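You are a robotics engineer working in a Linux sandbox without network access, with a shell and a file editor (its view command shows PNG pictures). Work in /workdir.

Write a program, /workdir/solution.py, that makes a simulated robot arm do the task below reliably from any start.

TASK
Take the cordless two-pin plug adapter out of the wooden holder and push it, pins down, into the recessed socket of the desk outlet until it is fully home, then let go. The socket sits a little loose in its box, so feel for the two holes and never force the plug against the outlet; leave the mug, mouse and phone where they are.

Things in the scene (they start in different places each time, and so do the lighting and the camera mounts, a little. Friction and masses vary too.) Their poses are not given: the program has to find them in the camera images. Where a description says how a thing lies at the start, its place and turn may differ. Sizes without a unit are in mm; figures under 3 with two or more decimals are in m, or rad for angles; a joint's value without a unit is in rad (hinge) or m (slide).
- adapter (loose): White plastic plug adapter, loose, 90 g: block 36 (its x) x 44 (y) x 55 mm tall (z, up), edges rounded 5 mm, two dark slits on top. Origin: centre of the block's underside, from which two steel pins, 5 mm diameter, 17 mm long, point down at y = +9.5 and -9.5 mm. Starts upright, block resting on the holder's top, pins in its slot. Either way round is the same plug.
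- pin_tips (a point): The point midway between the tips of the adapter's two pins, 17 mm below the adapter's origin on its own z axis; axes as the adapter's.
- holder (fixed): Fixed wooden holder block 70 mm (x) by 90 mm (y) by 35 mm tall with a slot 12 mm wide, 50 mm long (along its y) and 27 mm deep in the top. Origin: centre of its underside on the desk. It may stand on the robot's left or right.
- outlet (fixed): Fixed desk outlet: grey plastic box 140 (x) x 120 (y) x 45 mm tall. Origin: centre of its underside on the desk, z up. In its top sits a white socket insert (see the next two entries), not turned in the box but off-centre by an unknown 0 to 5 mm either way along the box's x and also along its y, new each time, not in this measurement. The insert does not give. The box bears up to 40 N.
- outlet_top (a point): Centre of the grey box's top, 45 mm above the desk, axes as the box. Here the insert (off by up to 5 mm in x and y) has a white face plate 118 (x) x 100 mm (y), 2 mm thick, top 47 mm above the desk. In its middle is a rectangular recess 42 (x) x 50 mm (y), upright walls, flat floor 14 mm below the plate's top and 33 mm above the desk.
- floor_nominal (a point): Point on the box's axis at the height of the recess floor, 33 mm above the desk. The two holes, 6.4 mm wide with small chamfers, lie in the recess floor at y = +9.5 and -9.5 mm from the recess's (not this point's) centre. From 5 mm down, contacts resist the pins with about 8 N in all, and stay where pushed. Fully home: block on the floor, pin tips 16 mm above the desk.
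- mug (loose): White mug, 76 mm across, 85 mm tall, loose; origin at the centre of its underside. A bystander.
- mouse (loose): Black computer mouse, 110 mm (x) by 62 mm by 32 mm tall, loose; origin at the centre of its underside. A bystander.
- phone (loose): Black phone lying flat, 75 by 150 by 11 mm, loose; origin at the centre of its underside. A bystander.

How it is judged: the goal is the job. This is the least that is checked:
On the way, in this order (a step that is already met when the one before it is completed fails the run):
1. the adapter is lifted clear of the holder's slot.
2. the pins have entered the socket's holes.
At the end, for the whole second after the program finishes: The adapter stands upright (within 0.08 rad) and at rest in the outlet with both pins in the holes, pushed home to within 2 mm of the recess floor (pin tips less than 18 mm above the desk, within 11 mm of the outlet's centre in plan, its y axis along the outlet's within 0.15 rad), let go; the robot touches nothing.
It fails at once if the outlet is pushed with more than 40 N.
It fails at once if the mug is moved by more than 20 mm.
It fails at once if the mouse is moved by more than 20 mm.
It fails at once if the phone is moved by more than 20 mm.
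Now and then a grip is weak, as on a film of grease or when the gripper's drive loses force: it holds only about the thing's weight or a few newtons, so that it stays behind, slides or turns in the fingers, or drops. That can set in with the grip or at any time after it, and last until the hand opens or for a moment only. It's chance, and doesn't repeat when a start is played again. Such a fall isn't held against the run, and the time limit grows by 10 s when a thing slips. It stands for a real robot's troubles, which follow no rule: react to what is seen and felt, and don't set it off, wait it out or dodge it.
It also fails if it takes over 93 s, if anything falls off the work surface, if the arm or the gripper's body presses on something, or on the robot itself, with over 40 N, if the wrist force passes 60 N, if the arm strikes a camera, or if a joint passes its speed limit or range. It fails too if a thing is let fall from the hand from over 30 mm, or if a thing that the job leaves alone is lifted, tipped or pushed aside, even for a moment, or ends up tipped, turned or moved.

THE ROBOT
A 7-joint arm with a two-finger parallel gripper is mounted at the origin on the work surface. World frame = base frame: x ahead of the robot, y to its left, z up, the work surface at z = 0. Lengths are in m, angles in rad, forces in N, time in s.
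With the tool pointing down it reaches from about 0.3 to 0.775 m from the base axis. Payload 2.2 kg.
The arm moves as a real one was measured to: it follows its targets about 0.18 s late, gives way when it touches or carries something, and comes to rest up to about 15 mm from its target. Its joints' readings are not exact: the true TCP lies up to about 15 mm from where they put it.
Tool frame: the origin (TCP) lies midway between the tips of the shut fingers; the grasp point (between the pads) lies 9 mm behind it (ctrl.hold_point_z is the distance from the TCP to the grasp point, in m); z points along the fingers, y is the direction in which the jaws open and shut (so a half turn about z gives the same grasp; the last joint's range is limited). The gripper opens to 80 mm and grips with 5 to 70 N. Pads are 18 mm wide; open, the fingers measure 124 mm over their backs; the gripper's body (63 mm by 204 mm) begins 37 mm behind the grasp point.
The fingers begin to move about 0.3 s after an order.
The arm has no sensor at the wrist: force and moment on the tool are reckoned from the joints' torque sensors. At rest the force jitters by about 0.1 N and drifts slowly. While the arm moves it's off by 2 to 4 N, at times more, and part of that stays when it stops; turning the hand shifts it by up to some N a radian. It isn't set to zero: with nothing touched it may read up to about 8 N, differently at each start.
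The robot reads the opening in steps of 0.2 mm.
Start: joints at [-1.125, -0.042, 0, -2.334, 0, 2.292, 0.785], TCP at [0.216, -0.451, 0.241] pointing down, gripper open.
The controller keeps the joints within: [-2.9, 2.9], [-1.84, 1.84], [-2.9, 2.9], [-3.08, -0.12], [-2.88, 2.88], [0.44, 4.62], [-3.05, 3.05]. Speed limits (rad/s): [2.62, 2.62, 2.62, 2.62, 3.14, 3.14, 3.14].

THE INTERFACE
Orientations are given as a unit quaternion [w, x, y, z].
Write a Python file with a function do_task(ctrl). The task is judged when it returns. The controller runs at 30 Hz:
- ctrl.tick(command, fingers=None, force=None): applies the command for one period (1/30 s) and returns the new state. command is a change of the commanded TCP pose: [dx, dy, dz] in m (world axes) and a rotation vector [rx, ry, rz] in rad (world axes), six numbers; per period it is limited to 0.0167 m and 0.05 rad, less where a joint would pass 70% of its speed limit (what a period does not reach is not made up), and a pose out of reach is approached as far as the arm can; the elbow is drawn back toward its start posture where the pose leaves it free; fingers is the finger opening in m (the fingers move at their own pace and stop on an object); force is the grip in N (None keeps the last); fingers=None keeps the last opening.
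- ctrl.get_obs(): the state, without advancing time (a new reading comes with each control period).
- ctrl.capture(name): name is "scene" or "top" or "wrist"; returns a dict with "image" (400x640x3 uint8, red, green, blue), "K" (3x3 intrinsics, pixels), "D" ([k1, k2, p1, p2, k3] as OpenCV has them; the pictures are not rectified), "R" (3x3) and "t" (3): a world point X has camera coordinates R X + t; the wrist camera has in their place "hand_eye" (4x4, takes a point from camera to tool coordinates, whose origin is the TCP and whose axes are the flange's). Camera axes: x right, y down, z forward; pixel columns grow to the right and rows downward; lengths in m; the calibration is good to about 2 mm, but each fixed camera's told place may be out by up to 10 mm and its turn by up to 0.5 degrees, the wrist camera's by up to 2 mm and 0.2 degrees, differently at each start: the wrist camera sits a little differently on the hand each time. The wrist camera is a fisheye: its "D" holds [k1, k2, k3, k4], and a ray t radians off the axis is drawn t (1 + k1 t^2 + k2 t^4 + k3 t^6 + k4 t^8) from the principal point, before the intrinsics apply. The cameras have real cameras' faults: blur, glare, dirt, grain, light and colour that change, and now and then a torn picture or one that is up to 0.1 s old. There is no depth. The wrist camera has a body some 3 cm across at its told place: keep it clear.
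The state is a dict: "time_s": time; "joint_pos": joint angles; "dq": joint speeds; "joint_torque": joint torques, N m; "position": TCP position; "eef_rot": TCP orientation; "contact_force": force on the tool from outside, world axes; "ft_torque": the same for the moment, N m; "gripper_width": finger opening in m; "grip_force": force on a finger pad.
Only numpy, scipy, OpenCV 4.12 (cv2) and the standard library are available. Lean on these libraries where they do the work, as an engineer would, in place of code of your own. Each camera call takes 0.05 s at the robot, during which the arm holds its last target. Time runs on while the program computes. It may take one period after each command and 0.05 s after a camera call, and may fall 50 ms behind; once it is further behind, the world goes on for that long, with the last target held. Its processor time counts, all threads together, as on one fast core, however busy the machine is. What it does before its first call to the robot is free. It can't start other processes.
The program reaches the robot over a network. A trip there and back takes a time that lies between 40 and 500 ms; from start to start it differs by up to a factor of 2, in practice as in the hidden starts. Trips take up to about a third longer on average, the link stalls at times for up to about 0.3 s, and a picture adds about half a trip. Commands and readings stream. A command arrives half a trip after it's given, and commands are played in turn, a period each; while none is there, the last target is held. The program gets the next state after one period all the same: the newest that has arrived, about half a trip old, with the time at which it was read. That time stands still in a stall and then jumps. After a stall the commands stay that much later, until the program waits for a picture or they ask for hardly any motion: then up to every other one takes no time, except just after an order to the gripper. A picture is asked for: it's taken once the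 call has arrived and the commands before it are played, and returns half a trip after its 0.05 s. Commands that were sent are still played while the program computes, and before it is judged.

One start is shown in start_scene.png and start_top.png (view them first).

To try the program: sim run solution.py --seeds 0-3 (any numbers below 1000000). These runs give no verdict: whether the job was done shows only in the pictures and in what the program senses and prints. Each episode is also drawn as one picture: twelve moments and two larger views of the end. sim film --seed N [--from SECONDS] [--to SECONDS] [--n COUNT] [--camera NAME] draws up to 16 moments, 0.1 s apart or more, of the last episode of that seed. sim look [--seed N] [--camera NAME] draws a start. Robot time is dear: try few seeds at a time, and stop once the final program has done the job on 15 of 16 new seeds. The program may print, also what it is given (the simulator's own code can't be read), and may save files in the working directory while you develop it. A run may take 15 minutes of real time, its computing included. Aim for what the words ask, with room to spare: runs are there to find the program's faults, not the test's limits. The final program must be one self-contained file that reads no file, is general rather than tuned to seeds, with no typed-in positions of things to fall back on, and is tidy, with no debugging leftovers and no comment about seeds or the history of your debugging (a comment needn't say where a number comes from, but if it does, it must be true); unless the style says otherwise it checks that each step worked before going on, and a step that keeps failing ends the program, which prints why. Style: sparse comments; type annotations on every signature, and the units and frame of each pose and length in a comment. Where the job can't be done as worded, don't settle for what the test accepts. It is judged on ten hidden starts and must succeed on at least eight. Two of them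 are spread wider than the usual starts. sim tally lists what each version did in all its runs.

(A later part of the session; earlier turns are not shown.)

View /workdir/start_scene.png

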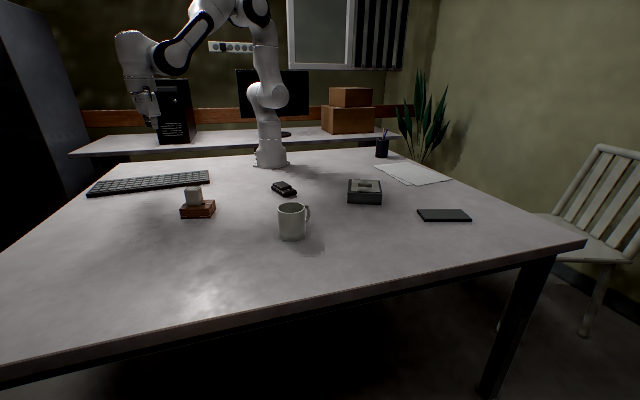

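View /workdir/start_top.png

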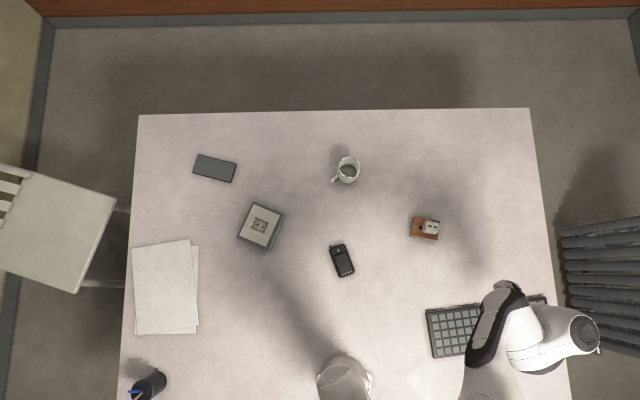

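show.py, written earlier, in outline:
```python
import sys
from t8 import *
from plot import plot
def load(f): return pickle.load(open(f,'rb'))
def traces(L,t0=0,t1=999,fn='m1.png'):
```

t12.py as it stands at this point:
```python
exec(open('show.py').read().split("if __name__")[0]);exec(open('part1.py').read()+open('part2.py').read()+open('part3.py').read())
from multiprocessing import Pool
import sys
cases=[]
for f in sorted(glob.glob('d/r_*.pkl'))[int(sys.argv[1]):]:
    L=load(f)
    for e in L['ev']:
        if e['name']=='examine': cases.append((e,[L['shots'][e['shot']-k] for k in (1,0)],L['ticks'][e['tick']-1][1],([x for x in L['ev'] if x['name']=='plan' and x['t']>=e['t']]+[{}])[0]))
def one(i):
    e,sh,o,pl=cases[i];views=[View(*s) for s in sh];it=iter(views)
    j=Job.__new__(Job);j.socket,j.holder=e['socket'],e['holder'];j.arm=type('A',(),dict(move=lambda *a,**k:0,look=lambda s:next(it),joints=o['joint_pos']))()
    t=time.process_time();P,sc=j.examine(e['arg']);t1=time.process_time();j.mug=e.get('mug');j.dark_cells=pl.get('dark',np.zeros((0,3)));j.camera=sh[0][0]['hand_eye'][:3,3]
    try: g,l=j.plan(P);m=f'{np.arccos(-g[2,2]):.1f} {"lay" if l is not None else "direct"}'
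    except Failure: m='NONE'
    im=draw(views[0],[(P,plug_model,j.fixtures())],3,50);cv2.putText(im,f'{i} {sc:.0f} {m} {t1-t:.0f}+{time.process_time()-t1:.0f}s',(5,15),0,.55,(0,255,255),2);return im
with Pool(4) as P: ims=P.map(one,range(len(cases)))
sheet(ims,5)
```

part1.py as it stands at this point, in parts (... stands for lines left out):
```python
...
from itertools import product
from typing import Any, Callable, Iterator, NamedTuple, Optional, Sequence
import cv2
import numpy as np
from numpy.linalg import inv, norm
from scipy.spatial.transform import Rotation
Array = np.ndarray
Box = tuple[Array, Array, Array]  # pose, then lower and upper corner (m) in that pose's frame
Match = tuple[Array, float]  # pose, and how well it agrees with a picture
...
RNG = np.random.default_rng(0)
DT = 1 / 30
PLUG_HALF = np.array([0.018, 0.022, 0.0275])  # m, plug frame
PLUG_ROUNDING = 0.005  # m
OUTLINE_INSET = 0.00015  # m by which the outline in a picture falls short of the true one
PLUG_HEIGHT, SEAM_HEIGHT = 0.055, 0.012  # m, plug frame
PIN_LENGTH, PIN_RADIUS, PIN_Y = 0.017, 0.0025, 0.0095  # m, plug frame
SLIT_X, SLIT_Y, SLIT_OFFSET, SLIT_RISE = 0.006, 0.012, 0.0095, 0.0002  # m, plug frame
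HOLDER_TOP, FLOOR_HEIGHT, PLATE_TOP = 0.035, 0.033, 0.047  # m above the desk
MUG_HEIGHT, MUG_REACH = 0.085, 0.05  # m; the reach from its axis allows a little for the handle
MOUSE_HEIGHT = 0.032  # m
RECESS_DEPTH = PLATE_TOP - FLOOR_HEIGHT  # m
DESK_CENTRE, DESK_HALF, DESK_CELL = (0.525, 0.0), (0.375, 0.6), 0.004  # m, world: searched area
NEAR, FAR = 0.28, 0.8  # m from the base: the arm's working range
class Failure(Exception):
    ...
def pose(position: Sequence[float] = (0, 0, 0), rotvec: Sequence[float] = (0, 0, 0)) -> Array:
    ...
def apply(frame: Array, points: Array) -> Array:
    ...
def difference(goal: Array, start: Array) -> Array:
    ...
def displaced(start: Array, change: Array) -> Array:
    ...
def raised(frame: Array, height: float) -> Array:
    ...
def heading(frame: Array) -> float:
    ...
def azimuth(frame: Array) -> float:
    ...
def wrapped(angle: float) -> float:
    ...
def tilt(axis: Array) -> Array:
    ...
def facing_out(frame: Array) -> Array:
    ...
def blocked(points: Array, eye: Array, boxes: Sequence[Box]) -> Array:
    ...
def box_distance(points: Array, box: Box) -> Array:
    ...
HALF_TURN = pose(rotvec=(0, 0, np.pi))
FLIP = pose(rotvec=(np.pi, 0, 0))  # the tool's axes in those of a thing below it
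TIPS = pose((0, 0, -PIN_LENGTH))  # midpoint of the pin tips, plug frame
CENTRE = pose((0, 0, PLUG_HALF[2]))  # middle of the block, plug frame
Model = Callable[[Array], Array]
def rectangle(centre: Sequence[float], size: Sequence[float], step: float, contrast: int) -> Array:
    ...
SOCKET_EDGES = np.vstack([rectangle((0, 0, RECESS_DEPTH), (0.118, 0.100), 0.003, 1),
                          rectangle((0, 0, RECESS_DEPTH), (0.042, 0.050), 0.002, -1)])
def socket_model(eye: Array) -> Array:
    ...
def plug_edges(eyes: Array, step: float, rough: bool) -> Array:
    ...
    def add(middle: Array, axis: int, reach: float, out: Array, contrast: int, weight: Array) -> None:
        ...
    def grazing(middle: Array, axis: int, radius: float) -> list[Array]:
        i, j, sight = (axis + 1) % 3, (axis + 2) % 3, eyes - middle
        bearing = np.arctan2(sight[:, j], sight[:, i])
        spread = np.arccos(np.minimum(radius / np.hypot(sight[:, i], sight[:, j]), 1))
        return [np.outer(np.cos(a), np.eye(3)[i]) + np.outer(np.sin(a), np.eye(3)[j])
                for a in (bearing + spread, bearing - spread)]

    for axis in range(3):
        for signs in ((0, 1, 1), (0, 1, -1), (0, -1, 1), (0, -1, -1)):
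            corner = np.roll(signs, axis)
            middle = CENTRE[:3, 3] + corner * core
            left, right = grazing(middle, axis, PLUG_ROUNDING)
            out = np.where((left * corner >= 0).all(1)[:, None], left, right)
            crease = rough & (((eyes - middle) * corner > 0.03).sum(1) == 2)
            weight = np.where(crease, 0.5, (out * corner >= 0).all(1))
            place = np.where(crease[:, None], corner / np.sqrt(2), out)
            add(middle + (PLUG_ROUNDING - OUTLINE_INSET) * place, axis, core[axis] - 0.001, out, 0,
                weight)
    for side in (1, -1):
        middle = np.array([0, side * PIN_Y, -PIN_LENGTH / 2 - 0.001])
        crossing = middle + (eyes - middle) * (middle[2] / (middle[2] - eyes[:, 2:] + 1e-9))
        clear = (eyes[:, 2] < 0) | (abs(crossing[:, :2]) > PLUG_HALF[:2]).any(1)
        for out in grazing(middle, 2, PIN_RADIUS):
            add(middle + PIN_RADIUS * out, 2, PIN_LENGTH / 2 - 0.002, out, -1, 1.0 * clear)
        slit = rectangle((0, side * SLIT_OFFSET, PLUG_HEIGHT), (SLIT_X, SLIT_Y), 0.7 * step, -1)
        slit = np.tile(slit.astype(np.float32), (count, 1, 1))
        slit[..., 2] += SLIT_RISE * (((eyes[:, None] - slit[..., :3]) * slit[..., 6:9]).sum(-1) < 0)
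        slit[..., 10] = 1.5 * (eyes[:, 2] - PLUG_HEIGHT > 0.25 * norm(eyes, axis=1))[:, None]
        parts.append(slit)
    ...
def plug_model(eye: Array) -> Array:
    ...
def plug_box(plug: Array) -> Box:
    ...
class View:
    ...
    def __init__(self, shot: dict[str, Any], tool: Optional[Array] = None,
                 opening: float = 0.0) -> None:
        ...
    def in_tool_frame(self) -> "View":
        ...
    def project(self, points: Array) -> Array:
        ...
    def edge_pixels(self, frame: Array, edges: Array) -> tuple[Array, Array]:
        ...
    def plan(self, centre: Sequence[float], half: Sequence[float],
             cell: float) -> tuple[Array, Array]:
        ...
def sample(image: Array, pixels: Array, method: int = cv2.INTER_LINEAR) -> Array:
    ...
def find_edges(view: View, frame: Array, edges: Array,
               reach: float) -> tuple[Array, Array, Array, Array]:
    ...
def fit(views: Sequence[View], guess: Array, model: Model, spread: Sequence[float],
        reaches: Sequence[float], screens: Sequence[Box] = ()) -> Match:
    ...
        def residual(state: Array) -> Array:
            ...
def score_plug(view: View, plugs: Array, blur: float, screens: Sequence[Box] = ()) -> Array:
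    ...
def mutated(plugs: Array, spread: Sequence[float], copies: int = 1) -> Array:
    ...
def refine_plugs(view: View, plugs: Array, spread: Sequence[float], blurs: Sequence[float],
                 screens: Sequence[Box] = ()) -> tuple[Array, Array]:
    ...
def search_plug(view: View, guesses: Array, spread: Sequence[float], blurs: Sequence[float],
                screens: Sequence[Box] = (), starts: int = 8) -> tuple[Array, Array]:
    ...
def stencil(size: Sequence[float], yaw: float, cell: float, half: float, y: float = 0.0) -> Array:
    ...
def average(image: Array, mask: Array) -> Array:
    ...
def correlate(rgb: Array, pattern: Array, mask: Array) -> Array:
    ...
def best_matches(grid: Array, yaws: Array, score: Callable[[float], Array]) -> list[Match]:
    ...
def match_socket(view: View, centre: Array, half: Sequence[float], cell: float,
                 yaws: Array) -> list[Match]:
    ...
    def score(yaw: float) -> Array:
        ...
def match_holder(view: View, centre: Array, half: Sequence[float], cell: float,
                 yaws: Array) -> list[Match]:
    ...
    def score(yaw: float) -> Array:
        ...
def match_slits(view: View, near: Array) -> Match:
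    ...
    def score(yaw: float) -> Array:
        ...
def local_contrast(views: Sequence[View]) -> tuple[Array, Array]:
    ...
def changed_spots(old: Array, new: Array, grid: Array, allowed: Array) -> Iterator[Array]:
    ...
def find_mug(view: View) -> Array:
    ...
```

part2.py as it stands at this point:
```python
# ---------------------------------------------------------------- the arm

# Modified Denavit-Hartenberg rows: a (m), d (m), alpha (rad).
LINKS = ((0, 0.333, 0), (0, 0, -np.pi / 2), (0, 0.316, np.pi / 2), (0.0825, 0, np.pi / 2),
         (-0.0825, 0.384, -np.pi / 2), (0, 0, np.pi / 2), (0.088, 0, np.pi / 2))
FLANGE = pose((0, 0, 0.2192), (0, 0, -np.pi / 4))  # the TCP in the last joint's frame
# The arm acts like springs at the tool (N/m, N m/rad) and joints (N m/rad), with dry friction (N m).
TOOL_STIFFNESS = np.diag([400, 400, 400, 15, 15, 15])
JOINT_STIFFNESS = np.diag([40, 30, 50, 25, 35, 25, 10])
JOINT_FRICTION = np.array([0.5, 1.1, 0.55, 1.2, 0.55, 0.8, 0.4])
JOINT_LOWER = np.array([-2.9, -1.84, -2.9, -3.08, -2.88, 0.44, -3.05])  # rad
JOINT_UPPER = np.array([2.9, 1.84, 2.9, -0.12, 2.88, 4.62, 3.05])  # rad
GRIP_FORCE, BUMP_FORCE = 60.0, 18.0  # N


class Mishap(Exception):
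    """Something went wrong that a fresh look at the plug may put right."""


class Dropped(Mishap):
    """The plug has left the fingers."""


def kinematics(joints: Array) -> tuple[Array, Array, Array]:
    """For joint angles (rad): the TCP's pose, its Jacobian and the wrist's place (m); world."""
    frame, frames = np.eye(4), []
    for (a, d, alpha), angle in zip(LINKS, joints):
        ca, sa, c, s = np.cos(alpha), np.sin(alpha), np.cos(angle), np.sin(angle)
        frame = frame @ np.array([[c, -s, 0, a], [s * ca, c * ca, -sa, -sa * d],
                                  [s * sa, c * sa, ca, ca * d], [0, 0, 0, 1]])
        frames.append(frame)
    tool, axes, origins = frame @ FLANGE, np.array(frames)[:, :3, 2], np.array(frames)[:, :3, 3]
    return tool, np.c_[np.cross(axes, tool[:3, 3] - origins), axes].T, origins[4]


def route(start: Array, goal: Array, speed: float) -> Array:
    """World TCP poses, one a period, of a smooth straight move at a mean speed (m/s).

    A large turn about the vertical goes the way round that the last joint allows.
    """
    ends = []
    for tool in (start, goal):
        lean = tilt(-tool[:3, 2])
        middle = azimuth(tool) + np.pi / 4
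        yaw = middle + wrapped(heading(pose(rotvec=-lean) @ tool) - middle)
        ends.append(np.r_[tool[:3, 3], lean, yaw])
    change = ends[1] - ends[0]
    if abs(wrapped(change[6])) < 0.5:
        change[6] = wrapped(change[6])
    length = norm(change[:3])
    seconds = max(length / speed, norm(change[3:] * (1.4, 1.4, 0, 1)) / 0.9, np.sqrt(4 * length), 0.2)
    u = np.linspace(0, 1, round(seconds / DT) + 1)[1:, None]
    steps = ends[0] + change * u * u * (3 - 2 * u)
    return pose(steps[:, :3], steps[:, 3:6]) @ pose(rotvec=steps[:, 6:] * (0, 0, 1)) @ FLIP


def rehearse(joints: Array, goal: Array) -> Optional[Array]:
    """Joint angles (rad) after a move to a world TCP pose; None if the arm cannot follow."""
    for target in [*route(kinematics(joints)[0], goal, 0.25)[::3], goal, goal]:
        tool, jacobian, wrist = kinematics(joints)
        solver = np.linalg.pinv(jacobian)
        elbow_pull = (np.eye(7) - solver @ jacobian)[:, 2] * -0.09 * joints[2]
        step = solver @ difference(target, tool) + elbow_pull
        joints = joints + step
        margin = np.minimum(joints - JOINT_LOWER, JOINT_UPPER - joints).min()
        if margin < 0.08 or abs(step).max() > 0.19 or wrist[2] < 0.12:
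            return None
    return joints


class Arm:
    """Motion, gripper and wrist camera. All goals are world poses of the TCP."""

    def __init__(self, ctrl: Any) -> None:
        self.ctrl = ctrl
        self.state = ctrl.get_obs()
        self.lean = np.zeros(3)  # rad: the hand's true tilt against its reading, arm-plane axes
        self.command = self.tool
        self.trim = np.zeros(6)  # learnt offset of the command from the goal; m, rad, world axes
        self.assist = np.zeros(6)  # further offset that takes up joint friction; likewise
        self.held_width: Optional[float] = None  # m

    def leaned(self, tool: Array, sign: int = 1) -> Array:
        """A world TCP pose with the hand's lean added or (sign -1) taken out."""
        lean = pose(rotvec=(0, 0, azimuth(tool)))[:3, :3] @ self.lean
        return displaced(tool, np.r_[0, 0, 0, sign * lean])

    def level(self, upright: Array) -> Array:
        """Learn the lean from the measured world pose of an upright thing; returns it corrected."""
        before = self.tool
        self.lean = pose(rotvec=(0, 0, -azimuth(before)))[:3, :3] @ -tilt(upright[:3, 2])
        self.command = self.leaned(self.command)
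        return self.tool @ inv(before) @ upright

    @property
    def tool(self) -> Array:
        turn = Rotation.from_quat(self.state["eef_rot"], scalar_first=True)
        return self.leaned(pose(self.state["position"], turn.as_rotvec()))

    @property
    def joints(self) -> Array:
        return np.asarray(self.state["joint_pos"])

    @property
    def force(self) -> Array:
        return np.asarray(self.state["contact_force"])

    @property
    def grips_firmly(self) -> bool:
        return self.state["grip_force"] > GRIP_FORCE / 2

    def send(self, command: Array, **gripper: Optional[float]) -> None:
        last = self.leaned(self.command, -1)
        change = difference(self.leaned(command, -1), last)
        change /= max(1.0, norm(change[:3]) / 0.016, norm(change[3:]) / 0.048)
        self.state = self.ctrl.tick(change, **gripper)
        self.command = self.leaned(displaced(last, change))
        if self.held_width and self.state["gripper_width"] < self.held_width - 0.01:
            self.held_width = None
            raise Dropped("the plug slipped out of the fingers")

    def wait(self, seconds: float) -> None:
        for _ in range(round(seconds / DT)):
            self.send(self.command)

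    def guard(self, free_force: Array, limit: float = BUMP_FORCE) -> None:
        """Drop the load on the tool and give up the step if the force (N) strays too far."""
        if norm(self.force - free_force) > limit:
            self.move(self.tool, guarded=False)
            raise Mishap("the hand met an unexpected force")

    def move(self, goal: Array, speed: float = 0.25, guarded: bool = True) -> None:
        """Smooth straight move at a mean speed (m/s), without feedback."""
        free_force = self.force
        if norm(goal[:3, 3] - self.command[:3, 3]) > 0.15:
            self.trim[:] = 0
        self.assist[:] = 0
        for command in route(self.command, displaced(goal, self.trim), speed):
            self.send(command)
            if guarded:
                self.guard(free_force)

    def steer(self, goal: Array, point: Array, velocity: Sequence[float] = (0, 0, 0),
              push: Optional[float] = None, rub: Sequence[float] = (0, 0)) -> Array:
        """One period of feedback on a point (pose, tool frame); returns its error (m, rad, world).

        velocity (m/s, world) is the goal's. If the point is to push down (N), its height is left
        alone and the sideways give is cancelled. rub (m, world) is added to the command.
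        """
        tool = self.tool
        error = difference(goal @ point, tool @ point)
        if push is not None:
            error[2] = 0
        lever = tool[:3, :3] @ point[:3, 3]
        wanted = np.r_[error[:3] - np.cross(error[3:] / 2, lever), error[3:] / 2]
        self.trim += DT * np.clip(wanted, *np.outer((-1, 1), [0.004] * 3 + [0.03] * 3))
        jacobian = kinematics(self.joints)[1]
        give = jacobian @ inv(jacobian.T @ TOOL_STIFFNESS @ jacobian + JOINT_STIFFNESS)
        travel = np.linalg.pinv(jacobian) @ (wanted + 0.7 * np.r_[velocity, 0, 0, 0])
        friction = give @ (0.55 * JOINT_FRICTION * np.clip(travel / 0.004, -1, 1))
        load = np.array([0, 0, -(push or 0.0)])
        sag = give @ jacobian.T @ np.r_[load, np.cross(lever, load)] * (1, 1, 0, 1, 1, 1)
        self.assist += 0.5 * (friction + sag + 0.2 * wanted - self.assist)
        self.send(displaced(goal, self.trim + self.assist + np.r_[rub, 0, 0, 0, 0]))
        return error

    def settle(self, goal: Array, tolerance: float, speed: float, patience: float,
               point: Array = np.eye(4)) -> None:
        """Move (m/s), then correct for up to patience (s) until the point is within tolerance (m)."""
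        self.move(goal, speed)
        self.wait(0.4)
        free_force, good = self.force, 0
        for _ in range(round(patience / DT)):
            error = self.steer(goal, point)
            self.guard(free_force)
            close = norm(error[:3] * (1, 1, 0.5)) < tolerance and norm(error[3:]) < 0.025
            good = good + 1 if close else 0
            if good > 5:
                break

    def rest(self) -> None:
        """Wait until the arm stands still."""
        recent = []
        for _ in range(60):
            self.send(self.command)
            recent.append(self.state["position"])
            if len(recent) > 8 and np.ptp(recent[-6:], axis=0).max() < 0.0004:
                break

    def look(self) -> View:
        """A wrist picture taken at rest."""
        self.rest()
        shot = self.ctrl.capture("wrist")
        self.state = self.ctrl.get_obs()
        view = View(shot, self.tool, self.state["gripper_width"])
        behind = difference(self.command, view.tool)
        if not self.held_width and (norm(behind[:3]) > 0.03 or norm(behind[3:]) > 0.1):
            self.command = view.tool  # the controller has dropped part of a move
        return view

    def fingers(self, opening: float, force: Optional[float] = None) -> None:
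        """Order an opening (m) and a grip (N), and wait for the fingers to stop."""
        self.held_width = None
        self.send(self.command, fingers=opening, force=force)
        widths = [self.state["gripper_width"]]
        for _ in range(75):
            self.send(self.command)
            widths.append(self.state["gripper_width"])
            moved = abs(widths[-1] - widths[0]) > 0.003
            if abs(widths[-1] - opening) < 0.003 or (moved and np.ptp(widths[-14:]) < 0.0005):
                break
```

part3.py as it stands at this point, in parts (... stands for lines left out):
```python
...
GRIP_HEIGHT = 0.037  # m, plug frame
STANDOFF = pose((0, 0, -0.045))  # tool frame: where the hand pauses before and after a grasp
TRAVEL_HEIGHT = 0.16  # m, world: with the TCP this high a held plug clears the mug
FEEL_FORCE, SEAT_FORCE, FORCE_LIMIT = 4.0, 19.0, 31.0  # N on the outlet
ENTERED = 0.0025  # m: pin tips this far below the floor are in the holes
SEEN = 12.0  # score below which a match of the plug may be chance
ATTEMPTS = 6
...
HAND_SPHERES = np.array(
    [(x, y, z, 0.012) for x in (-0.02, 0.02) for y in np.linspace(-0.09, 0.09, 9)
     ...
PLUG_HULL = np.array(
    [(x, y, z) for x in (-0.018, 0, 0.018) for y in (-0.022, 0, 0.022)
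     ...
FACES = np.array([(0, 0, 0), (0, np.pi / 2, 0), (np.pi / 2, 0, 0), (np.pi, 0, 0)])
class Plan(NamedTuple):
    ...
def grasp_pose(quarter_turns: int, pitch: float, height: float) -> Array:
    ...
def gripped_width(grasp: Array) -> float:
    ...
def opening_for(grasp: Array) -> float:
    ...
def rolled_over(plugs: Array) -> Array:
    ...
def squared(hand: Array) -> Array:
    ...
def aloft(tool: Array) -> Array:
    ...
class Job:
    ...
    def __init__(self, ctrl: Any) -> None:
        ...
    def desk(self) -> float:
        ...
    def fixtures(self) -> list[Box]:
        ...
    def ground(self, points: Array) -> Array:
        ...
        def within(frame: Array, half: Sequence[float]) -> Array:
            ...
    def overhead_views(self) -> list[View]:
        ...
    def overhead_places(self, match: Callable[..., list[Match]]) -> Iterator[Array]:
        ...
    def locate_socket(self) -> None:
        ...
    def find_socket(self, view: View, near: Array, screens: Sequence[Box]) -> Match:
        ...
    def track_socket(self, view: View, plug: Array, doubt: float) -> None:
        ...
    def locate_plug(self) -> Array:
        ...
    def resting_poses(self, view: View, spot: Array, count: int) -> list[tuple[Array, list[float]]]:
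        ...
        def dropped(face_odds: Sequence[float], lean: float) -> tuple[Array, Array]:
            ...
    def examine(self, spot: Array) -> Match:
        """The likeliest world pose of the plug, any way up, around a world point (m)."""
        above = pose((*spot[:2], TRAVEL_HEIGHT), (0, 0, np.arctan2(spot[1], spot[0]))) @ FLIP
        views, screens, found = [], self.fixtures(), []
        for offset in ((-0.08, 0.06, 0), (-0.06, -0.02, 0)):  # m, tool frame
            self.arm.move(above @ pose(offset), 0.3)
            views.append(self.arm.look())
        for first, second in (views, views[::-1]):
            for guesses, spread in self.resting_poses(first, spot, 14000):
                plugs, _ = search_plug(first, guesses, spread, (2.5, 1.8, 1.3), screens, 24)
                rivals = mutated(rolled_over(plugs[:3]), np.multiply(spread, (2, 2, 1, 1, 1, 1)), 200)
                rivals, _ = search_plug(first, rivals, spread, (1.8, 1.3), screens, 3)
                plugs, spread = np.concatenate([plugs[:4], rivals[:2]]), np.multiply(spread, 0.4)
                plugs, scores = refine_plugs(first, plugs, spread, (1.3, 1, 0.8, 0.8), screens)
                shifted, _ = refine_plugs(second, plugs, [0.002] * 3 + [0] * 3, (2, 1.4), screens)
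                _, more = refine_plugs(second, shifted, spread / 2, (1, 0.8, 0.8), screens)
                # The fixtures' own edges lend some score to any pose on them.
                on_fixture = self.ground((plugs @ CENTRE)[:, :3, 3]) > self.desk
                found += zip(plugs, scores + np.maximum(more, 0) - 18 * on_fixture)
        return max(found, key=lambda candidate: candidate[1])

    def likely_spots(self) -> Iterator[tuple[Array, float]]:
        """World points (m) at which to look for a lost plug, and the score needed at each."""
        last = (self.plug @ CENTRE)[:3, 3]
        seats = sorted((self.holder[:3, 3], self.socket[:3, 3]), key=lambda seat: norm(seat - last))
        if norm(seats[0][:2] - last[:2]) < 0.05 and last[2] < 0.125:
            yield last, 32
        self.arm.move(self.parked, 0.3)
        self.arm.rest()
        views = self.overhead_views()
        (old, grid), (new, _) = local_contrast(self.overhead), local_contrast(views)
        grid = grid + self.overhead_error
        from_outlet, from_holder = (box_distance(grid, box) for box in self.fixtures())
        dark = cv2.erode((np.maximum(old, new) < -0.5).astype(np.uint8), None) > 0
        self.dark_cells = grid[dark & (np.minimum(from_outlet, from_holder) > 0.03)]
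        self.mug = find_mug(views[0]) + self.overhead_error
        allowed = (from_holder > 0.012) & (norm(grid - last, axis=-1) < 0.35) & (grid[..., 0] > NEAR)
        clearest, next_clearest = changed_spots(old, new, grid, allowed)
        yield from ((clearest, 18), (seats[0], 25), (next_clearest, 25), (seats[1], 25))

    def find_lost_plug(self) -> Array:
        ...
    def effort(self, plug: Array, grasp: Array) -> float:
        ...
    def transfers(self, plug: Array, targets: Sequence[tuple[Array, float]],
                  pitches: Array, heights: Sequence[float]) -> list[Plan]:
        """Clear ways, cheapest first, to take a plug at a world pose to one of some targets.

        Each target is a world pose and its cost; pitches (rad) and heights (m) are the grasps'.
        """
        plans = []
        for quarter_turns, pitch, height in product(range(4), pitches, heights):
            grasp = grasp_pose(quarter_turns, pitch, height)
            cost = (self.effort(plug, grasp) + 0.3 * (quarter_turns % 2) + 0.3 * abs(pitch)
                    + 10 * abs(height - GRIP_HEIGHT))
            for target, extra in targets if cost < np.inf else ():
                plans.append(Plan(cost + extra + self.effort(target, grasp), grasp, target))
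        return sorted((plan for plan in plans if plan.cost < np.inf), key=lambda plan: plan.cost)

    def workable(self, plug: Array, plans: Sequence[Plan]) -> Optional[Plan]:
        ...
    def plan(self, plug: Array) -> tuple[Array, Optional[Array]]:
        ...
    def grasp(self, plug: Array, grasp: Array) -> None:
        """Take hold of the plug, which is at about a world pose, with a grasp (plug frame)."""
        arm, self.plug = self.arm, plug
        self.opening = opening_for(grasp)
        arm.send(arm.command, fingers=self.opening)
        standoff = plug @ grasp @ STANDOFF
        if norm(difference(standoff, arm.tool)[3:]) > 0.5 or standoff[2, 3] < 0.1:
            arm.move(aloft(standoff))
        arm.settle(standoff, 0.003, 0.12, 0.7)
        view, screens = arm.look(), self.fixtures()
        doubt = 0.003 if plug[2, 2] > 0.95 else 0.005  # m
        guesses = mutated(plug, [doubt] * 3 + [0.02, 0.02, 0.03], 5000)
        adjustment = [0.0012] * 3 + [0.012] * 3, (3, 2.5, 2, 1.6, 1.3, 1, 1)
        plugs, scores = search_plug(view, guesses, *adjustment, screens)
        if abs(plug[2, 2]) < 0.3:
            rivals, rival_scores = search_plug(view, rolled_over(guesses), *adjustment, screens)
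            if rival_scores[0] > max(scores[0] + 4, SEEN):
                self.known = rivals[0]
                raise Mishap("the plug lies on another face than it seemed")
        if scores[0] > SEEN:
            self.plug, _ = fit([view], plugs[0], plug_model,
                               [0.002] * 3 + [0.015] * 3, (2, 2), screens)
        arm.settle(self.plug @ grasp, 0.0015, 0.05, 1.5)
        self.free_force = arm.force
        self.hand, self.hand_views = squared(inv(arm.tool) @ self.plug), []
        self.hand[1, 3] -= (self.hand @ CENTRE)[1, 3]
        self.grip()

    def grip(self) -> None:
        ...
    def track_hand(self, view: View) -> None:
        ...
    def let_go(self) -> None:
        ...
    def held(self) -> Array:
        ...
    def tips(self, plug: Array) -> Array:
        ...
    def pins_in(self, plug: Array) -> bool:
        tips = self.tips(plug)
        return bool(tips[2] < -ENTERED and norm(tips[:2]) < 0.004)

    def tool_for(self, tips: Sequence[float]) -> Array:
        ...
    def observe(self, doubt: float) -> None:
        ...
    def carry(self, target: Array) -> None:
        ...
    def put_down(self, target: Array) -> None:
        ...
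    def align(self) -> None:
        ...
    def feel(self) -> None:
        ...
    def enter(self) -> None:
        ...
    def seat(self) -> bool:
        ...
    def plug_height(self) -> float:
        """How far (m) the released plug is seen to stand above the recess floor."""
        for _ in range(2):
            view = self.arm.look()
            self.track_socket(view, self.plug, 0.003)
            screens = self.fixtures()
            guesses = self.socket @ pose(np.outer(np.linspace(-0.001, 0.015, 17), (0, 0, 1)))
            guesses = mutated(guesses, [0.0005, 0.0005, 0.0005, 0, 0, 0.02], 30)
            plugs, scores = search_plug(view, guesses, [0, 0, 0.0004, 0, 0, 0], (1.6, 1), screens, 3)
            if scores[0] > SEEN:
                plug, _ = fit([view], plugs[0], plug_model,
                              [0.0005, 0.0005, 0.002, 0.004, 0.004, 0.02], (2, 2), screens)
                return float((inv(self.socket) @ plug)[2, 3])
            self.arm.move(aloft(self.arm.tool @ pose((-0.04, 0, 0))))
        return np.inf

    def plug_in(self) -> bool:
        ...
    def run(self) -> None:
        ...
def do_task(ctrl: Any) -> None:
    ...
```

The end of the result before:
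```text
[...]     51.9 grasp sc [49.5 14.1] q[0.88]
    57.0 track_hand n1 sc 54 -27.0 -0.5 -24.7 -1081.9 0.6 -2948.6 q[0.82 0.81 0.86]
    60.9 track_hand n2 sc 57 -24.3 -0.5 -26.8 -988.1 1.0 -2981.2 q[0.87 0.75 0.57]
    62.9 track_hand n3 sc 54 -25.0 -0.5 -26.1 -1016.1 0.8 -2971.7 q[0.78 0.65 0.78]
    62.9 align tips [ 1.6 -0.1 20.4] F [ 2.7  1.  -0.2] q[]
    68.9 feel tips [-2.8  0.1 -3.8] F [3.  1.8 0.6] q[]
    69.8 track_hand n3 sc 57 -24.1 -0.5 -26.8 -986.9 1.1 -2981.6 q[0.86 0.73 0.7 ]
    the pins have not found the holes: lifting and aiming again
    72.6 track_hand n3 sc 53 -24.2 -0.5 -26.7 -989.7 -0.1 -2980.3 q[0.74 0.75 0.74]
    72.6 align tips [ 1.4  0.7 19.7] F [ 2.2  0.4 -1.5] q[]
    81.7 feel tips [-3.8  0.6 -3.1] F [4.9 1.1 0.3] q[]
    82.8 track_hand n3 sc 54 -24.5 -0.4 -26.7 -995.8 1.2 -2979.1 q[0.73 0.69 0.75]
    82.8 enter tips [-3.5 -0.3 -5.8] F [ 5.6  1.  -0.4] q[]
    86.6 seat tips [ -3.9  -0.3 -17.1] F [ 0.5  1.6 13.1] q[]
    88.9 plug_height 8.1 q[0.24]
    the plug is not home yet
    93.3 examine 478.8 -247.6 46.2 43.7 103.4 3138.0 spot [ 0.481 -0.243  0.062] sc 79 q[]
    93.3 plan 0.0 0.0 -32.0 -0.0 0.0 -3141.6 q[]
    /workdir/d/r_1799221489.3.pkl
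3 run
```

```bash
cd /workdir; python3 - <<'E'
from show import *
pics(load('d/r_1799221143.5.pkl'),'m0.png',slice(2,6));pics(load('d/r_1799221489.3.pkl'),'m1.png',slice(4,12));L=load('d/r_1799221341.9.pkl')
cv2.imwrite('m.png',np.vstack([cv2.imread('m0.png'),cv2.imread('m1.png')]))
e=[e for e in L['ev'] if e['name']=='examine'][0];g=lambda s:((s[0]['image'][...,::-1]/255)**.6*255).astype('u1')
sheet([g(L['shots'][e['shot']+k]) for k in (-2,-1,0,1)],2,'m2.png');print(e['socket'][:3,3],e['holder'][:3,3],e['mug'])
L=load('d/r_1799221489.3.pkl');print([(round(o['time_s'],2),round(o['grip_force'])) for c,o in L['ticks'] if o['time_s']>52 and 0<o['grip_force']<50][::3])
for f in ('d/r_1799221143.5.pkl','d/r_1799221489.3.pkl'):
    L=load(f)
    for e in L['ev']:
        if e['name']=='track_socket': print(round(e['t'],1),fmt(inv(e['socket'])@L['shots'][e['shot']][1]@e['hand']@TIPS))
E
```

View /workdir/m.png

View /workdir/m2.png

```text
[ 0.45 -0.11  0.03] [0.58 0.13 0.04] [ 0.74 -0.04  0.09]
[(87.08, 1)]
43.9 [  6.9  -9.1  64.5 -18.1 -53.6   8.2]
47.6 [-0.4 -0.1 19.1 -2.9 -6.9  1.4]
59.7 [  4.   -1.3  -5.1  -4.7 -16.7  -5.3]
63.0 [  0.5   0.7  19.4   5.6  -5.8 -10.2]
75.4 [-2.8  3.   0.5  1.8 -9.4  0.8]
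78.1 [-0.4 -0.2 21.3  1.9 14.8 -2.1]
90.6 [-3.5 -2.6  0.5  1.3 -3.   7.3]
39.0 [  -33.4    41.5   131.3  1208.1 -1225.   1189.5]
57.0 [  3.2  -4.7  65.2  -5.8 -14.9  13.6]
60.9 [-3.3  2.7 19.8 14.8 57.3 11.5]
62.9 [  1.6  -0.1  20.4   1.7 -12.5   3. ]
69.8 [-4.9  0.6 -5.4 -3.1 31.1 -0.5]
72.6 [ 1.4  0.7 19.7  6.7 -4.4  2.3]
82.8 [-3.5 -0.3 -5.8 -2.4  8.4  4.4]
88.9 [20.4  3.2 20.   7.9 16.   1. ]
```

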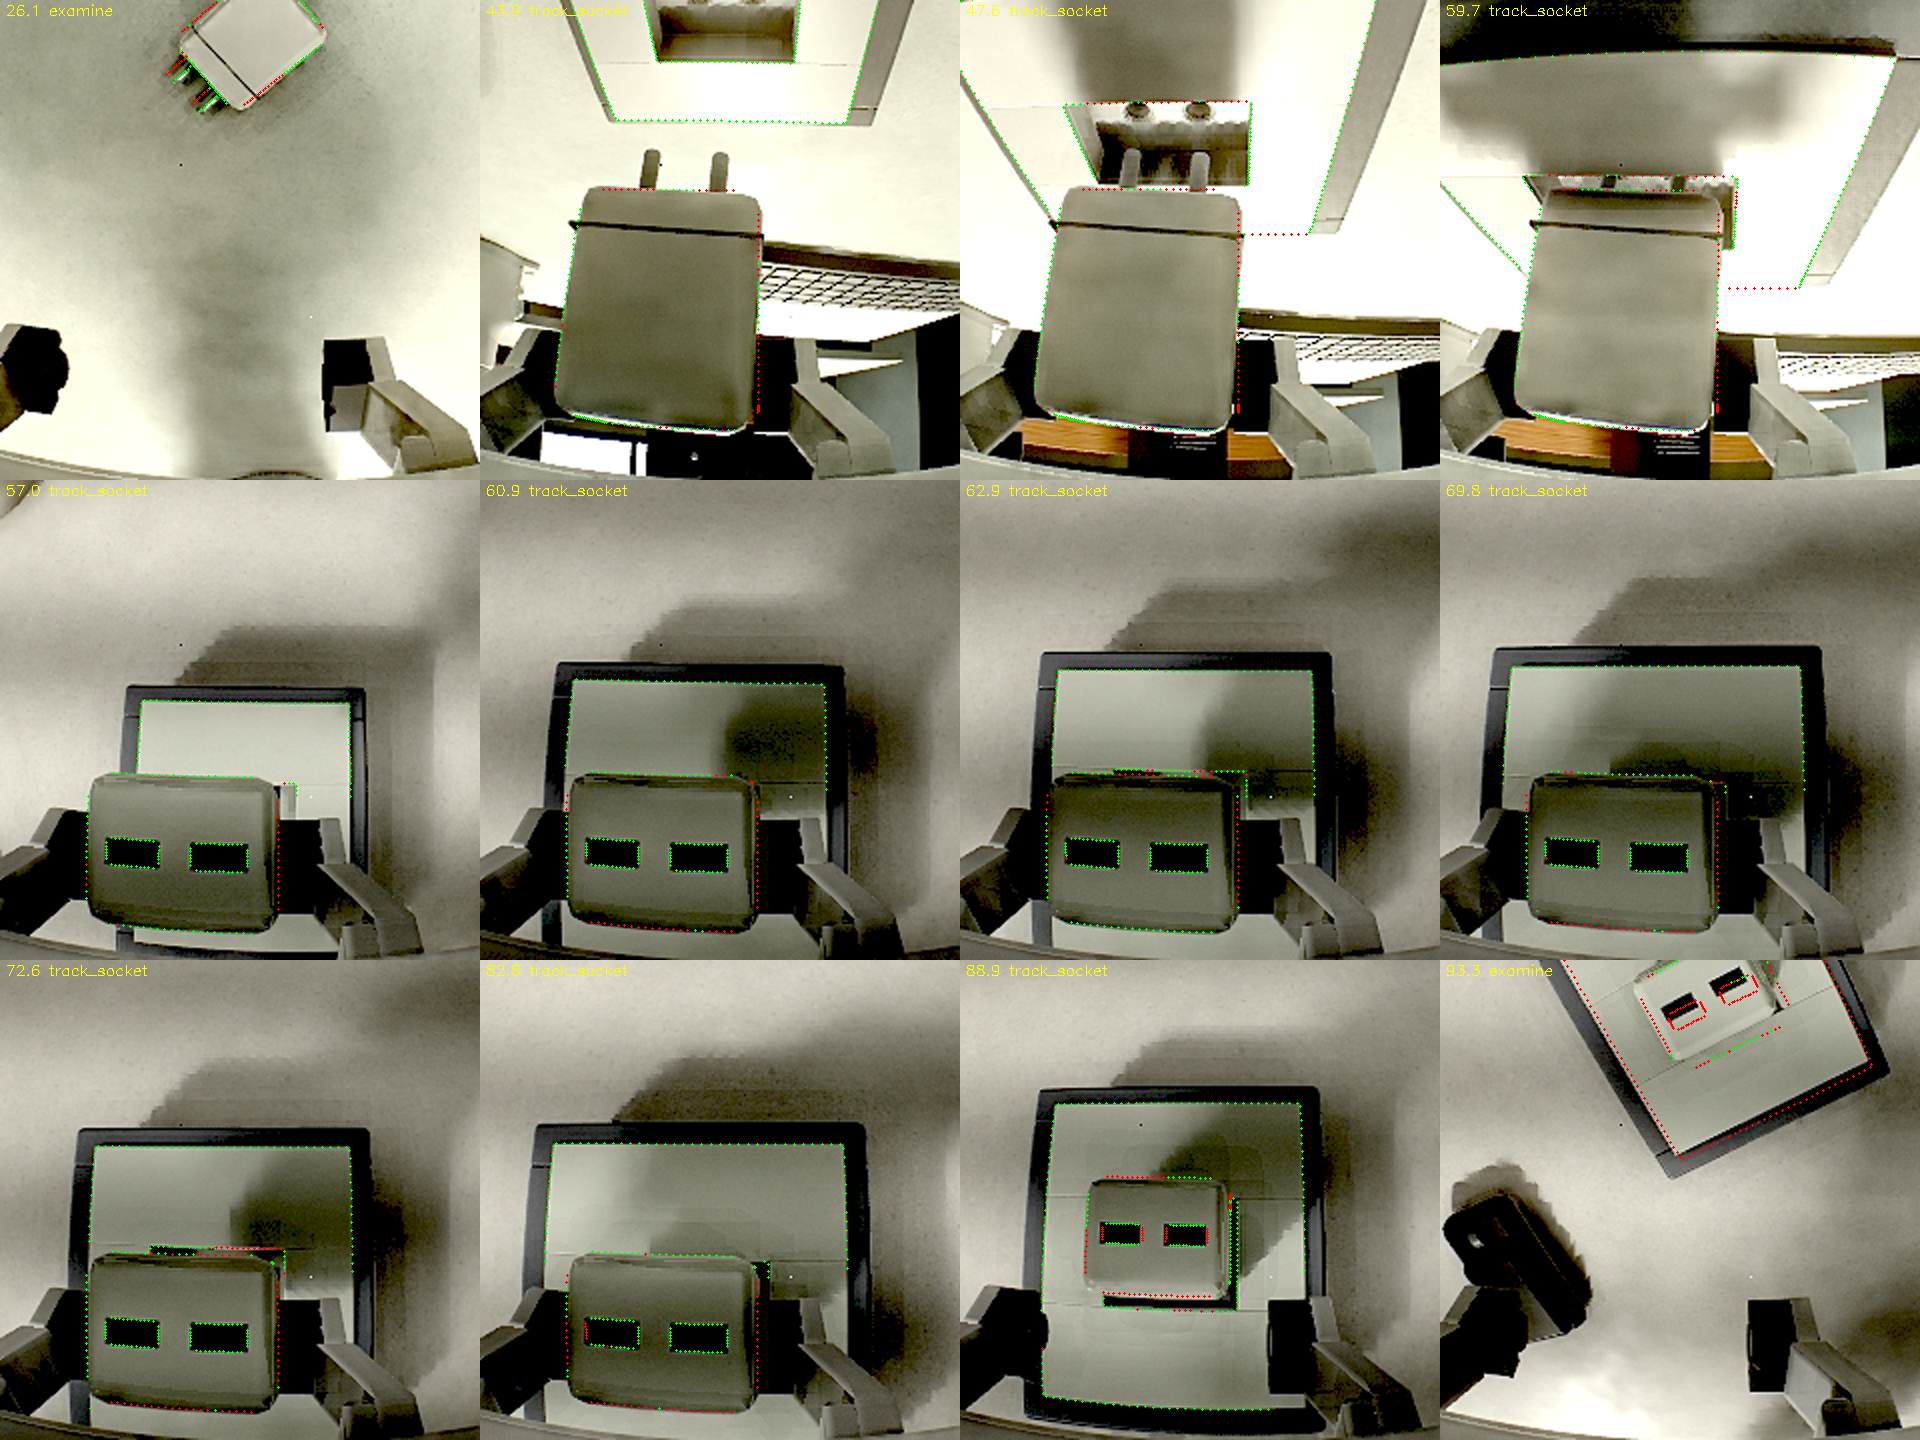

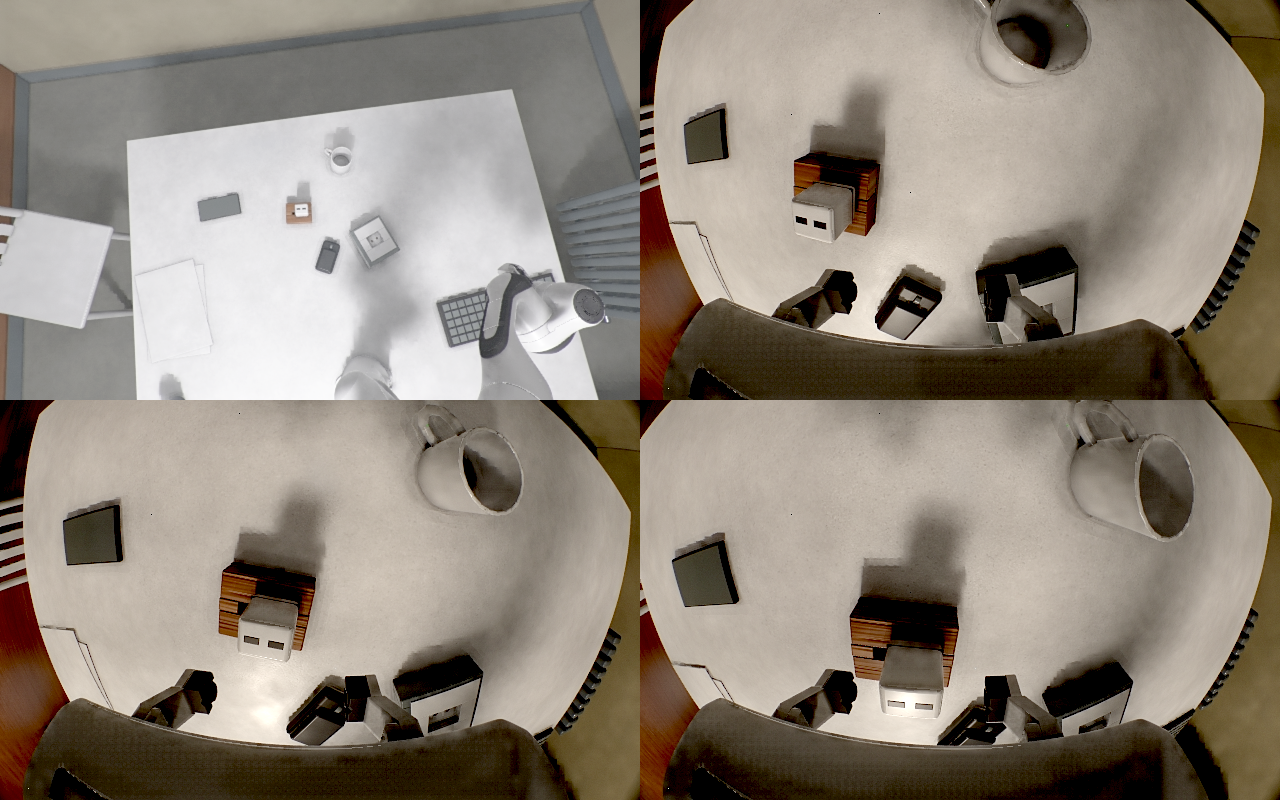

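```bash
cd /workdir; python3 - <<'E'
def rep(a,b,n=1):
    global s
    assert s.count(a)==n,(a,s.count(a))
    s=s.replace(a,b)
s=open('part1.py').read()
rep('''        crossing = middle + (eyes - middle) * (middle[2] / (middle[2] - eyes[:, 2:] + 1e-9))
        clear = (eyes[:, 2] < 0) | (abs(crossing[:, :2]) > PLUG_HALF[:2]).any(1)
        for out in grazing(middle, 2, PIN_RADIUS):
            add(middle + PIN_RADIUS * out, 2, PIN_LENGTH / 2 - 0.002, out, -1, 1.0 * clear)
''','''        for out in grazing(middle, 2, PIN_RADIUS):
            add(middle + PIN_RADIUS * out, 2, PIN_LENGTH / 2 - 0.002, out, -1, np.ones(count))
            pin = parts[-1][..., :3]
            sight = eyes[:, None] - pin
            crossing = pin - sight * pin[..., 2:] / np.maximum(sight[..., 2:], 1e-6)
            parts[-1][..., 10] = (abs(crossing[..., :2]) > PLUG_HALF[:2] - 0.001).any(-1)
''')
open('part1.py','w').write(s)
s=open('part2.py').read()
rep('''    seconds = max(length / speed, norm(change[3:] * (1.4, 1.4, 0, 1)) / 0.9, np.sqrt(4 * length), 0.2)
''','''    sweep = wrapped(azimuth(goal) - azimuth(start))
    turn = max(norm(change[3:] * (1.4, 1.4, 0, 1)), abs(change[6] - sweep), 1.2 * abs(sweep))
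    seconds = max(length / speed, turn / 0.9, np.sqrt(4 * length), 0.2)
''')
open('part2.py','w').write(s)
s=open('part3.py').read()
rep("norm(tips[:2]) < 0.004)","norm(tips[:2]) < 0.008)")
rep("- 18 * on_fixture","- 25 * on_fixture")
rep('''        if norm(seats[0][:2] - last[:2]) < 0.05 and last[2] < 0.125:
            yield last, 32
''','''        if norm(seats[0][:2] - last[:2]) < 0.05:
            yield (seats[0] + last) / 2, 28
''')
rep("((clearest, 18), (seats[0], 25), (next_clearest, 25), (seats[1], 25))","((clearest, 18), (seats[0], 22), (next_clearest, 22), (seats[1], 22))")
rep('''            cost = (self.effort(plug, grasp) + 0.3 * (quarter_turns % 2) + 0.3 * abs(pitch)
                    + 10 * abs(height - GRIP_HEIGHT))
''','''            eye = apply(grasp, self.camera[None])[0]
            end_on = norm(eye[:2]) < 0.06  # such a view does not show the plug's tilt
            cost = (self.effort(plug, grasp) + 0.3 * (quarter_turns % 2) + 0.3 * abs(pitch)
                    + 10 * abs(height - GRIP_HEIGHT) + end_on)
''')
rep('''                plug, _ = fit([view], plugs[0], plug_model,
                              [0.0005, 0.0005, 0.002, 0.004, 0.004, 0.02], (2, 2), screens)
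                return float((inv(self.socket) @ plug)[2, 3])
''','XXX')
rep('''            if scores[0] > SEEN:
XXX''','''            plug, quality = fit([view], plugs[0], plug_model,
                                [0.0005, 0.0005, 0.002, 0.004, 0.004, 0.02], (2, 2), screens)
            if scores[0] > SEEN and quality > 0.3:
                return float((inv(self.socket) @ plug)[2, 3])
''')
open('part3.py','w').write(s)
E
OMP_NUM_THREADS=1 python3 t12.py 26; B="part1.py part2.py part3.py devtail.py"; F='grep -v -e drawn -e printed: -e RAISED -e locate_'
(cat $B; echo 'WINDOW=(13,50)'; cat extra3.py) > dev.py; sim run dev.py --seeds 40-43 | $F
```

View /workdir/m.png

```text
seed 40: ran (51.84 s, 5.96 s of it while the program computed)
  peaks (forces smoothed over 0.04 s; joint_speed as a share of its limit): {'wrist_N': 16.79, 'joint_speed': 0.27}
    7.2 plan 0.0 0.0 -32.0 0.0 0.0 0.0 q[]
    14.1 grasp sc [55.1 55.6] q[0.71]
       drop at tick 19
    the plug slipped out of the fingers
    21.8 examine 557.0 -205.6 35.9 59.6 -0.5 -588.3 spot [ 0.554 -0.198  0.095] sc 98 q[]
    21.8 plan 0.0 0.0 -32.0 0.0 0.0 0.0 q[]
    32.3 grasp sc [17.4 49.8] q[0.82]
    36.5 track_hand n1 sc 51 -2.7 0.6 -31.6 -2.8 2.7 0.5 q[0.83 0.87 0.86]
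    40.3 track_hand n2 sc 51 -2.8 0.6 -31.7 -4.3 1.2 1.7 q[0.85 0.86 0.84]
    40.3 align tips [ 0.6 -2.  17.9] F [-1.9  0.2  0.9] q[]
    43.2 feel tips [-0.8 -0.5 -3.1] F [ 0.4 -0.2  0.6] q[]
    44.1 track_hand n3 sc 49 -2.8 0.6 -31.8 -4.2 0.1 1.8 q[0.82 0.83 0.83]
    44.1 enter tips [-1.  -0.7 -5.1] F [-0.3 -0.9  3.8] q[]
    47.6 seat tips [ -1.   -0.6 -17.3] F [-1.9 -1.4 18.6] q[]
    50.4 plug_height 0.4 q[0.99]
    the plug is home
    /workdir/d/r_1799221754.8.pkl
seed 41: ran (60.49 s, 4.08 s of it while the program computed)
  peaks (forces smoothed over 0.04 s; joint_speed as a share of its limit): {'wrist_N': 17.25, 'joint_speed': 0.53}
    7.6 plan 0.0 0.0 -32.0 0.0 0.0 0.0 q[]
    14.5 grasp sc [45.5 51.5] q[0.84]
       drop at tick 38
    the plug slipped out of the fingers
    27.2 examine 625.9 32.8 25.8 1559.3 -58.6 -66.7 spot [0.624 0.    0.034] sc 59 q[]
    27.2 plan -0.0 3.2 -33.2 -547.7 -547.7 -1500.5 q[]
    38.2 grasp sc [33.2 20.8] q[0.88]
    43.9 track_hand n1 sc 28 25.7 -0.2 -20.5 553.2 -551.9 -1498.3 q[0.68 0.86 0.86]
    47.9 track_hand n2 sc 23 26.2 -0.3 -20.5 570.5 -569.5 -1493.5 q[0.76 0.69 0.8 ]
    47.9 align tips [-1.   0.9 19.1] F [-0.6  0.7 -0.6] q[]
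    51.3 feel tips [ 0.3 -1.4 -3.2] F [-0.3  1.2  2.9] q[]
    52.1 track_hand n3 sc 22 26.4 -0.4 -20.3 575.9 -575.8 -1491.2 q[0.89 0.7  0.79]
    52.1 enter tips [ 0.4 -0.8 -5.1] F [-1.5  0.2  3.1] q[]
    56.1 seat tips [ -0.5  -1.1 -17.7] F [-3.2  1.1 14.7] q[]
    59.0 plug_height -0.2 q[0.67]
    the plug is home
    /workdir/d/r_1799221771.7.pkl
seed 42: stopped at 93.01 s: out of time (93.01 s, 14.01 s of it while the program computed)
  peaks (forces smoothed over 0.04 s; joint_speed as a share of its limit): {'wrist_N': 18.12, 'joint_speed': 0.44}
    6.9 plan 0.0 0.0 -32.0 0.0 0.0 0.0 q[]
    13.0 grasp sc [54.6 53.2] q[0.93]
       drop at tick 17
    the plug slipped out of the fingers
    19.5 examine 686.3 145.8 39.2 23.2 -36.1 212.9 spot [0.681 0.14  0.097] sc 23 q[]
    33.7 examine 543.9 126.6 18.5 2117.5 223.1 -2114.6 spot [0.538 0.091 0.033] sc 36 q[]
    33.7 plan 5.0 0.0 -37.0 -2221.4 0.0 -2221.4 LAYOVER -40.0 27.5 32.0 1209.2 1209.2 -1209.2 q[]
    43.0 grasp sc [21.5 14.8] q[0.79]
    laying the plug on the face plate to change the grasp
    48.4 track_hand n1 sc 18 35.0 0.5 6.2 2203.5 0.8 -2239.3 q[0.66 0.64 0.55]
    53.4 put_down  q[]
    53.9 plan 3.2 0.0 -33.2 -1077.2 0.0 -2951.1 q[]
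    61.9 grasp sc [19.7 18. ] q[0.7]
    66.6 track_hand n1 sc 22 23.2 0.3 -24.4 -1087.9 2.8 2945.7 q[0.54 0.3  0.55]
    70.2 track_hand n2 sc 24 23.2 0.3 -24.4 -1086.0 3.1 2944.8 q[0.62 0.44 0.6 ]
    70.2 align tips [ 0.3  0.9 18.9] F [-4.8 -1.7  0.4] q[]
    73.6 feel tips [ 0.8 -0.6 -3.2] F [-4.9 -1.2  2.2] q[]
    74.6 track_hand n3 sc 19 23.0 0.3 -24.5 -1083.5 4.2 2945.2 q[0.63 0.64 0.57]
    74.6 enter tips [ 1.5 -1.  -7.1] F [-4.7 -1.1  2.1] q[]
    78.4 seat tips [  0.6  -0.8 -17. ] F [-3.9 -1.8 16.7] q[]
    80.7 plug_height 13.7 q[0.61]
    the plug is not home yet
    85.9 examine 495.5 -234.0 51.1 -70.0 -60.5 -2804.8 spot [ 0.495 -0.236  0.052] sc 22 q[]
    /workdir/d/r_1799221873.2.pkl
seed 43: ran (48.22 s, 7.66 s of it while the program computed)
  peaks (forces smoothed over 0.04 s; joint_speed as a share of its limit): {'wrist_N': 12.13, 'joint_speed': 0.3}
    6.6 plan 0.0 0.0 -32.0 0.0 0.0 0.0 q[]
    12.7 grasp sc [49.9 49.9] q[0.71]
       drop at tick 28
    the plug slipped out of the fingers
    25.6 examine 594.5 1.4 39.0 51.6 155.6 1956.8 spot [ 0.633 -0.002  0.033] sc 26 q[]
    25.6 plan -0.0 0.0 -32.0 0.0 -0.0 1570.8 q[]
    the hand met an unexpected force
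    43.3 examine 619.5 30.8 30.6 1087.0 583.9 611.1 spot [ 0.633 -0.003  0.033] sc 32 q[]
    stopped: the plug lies where the hand cannot take it without touching something
    /workdir/d/r_1799221741.6.pkl
4 run
```

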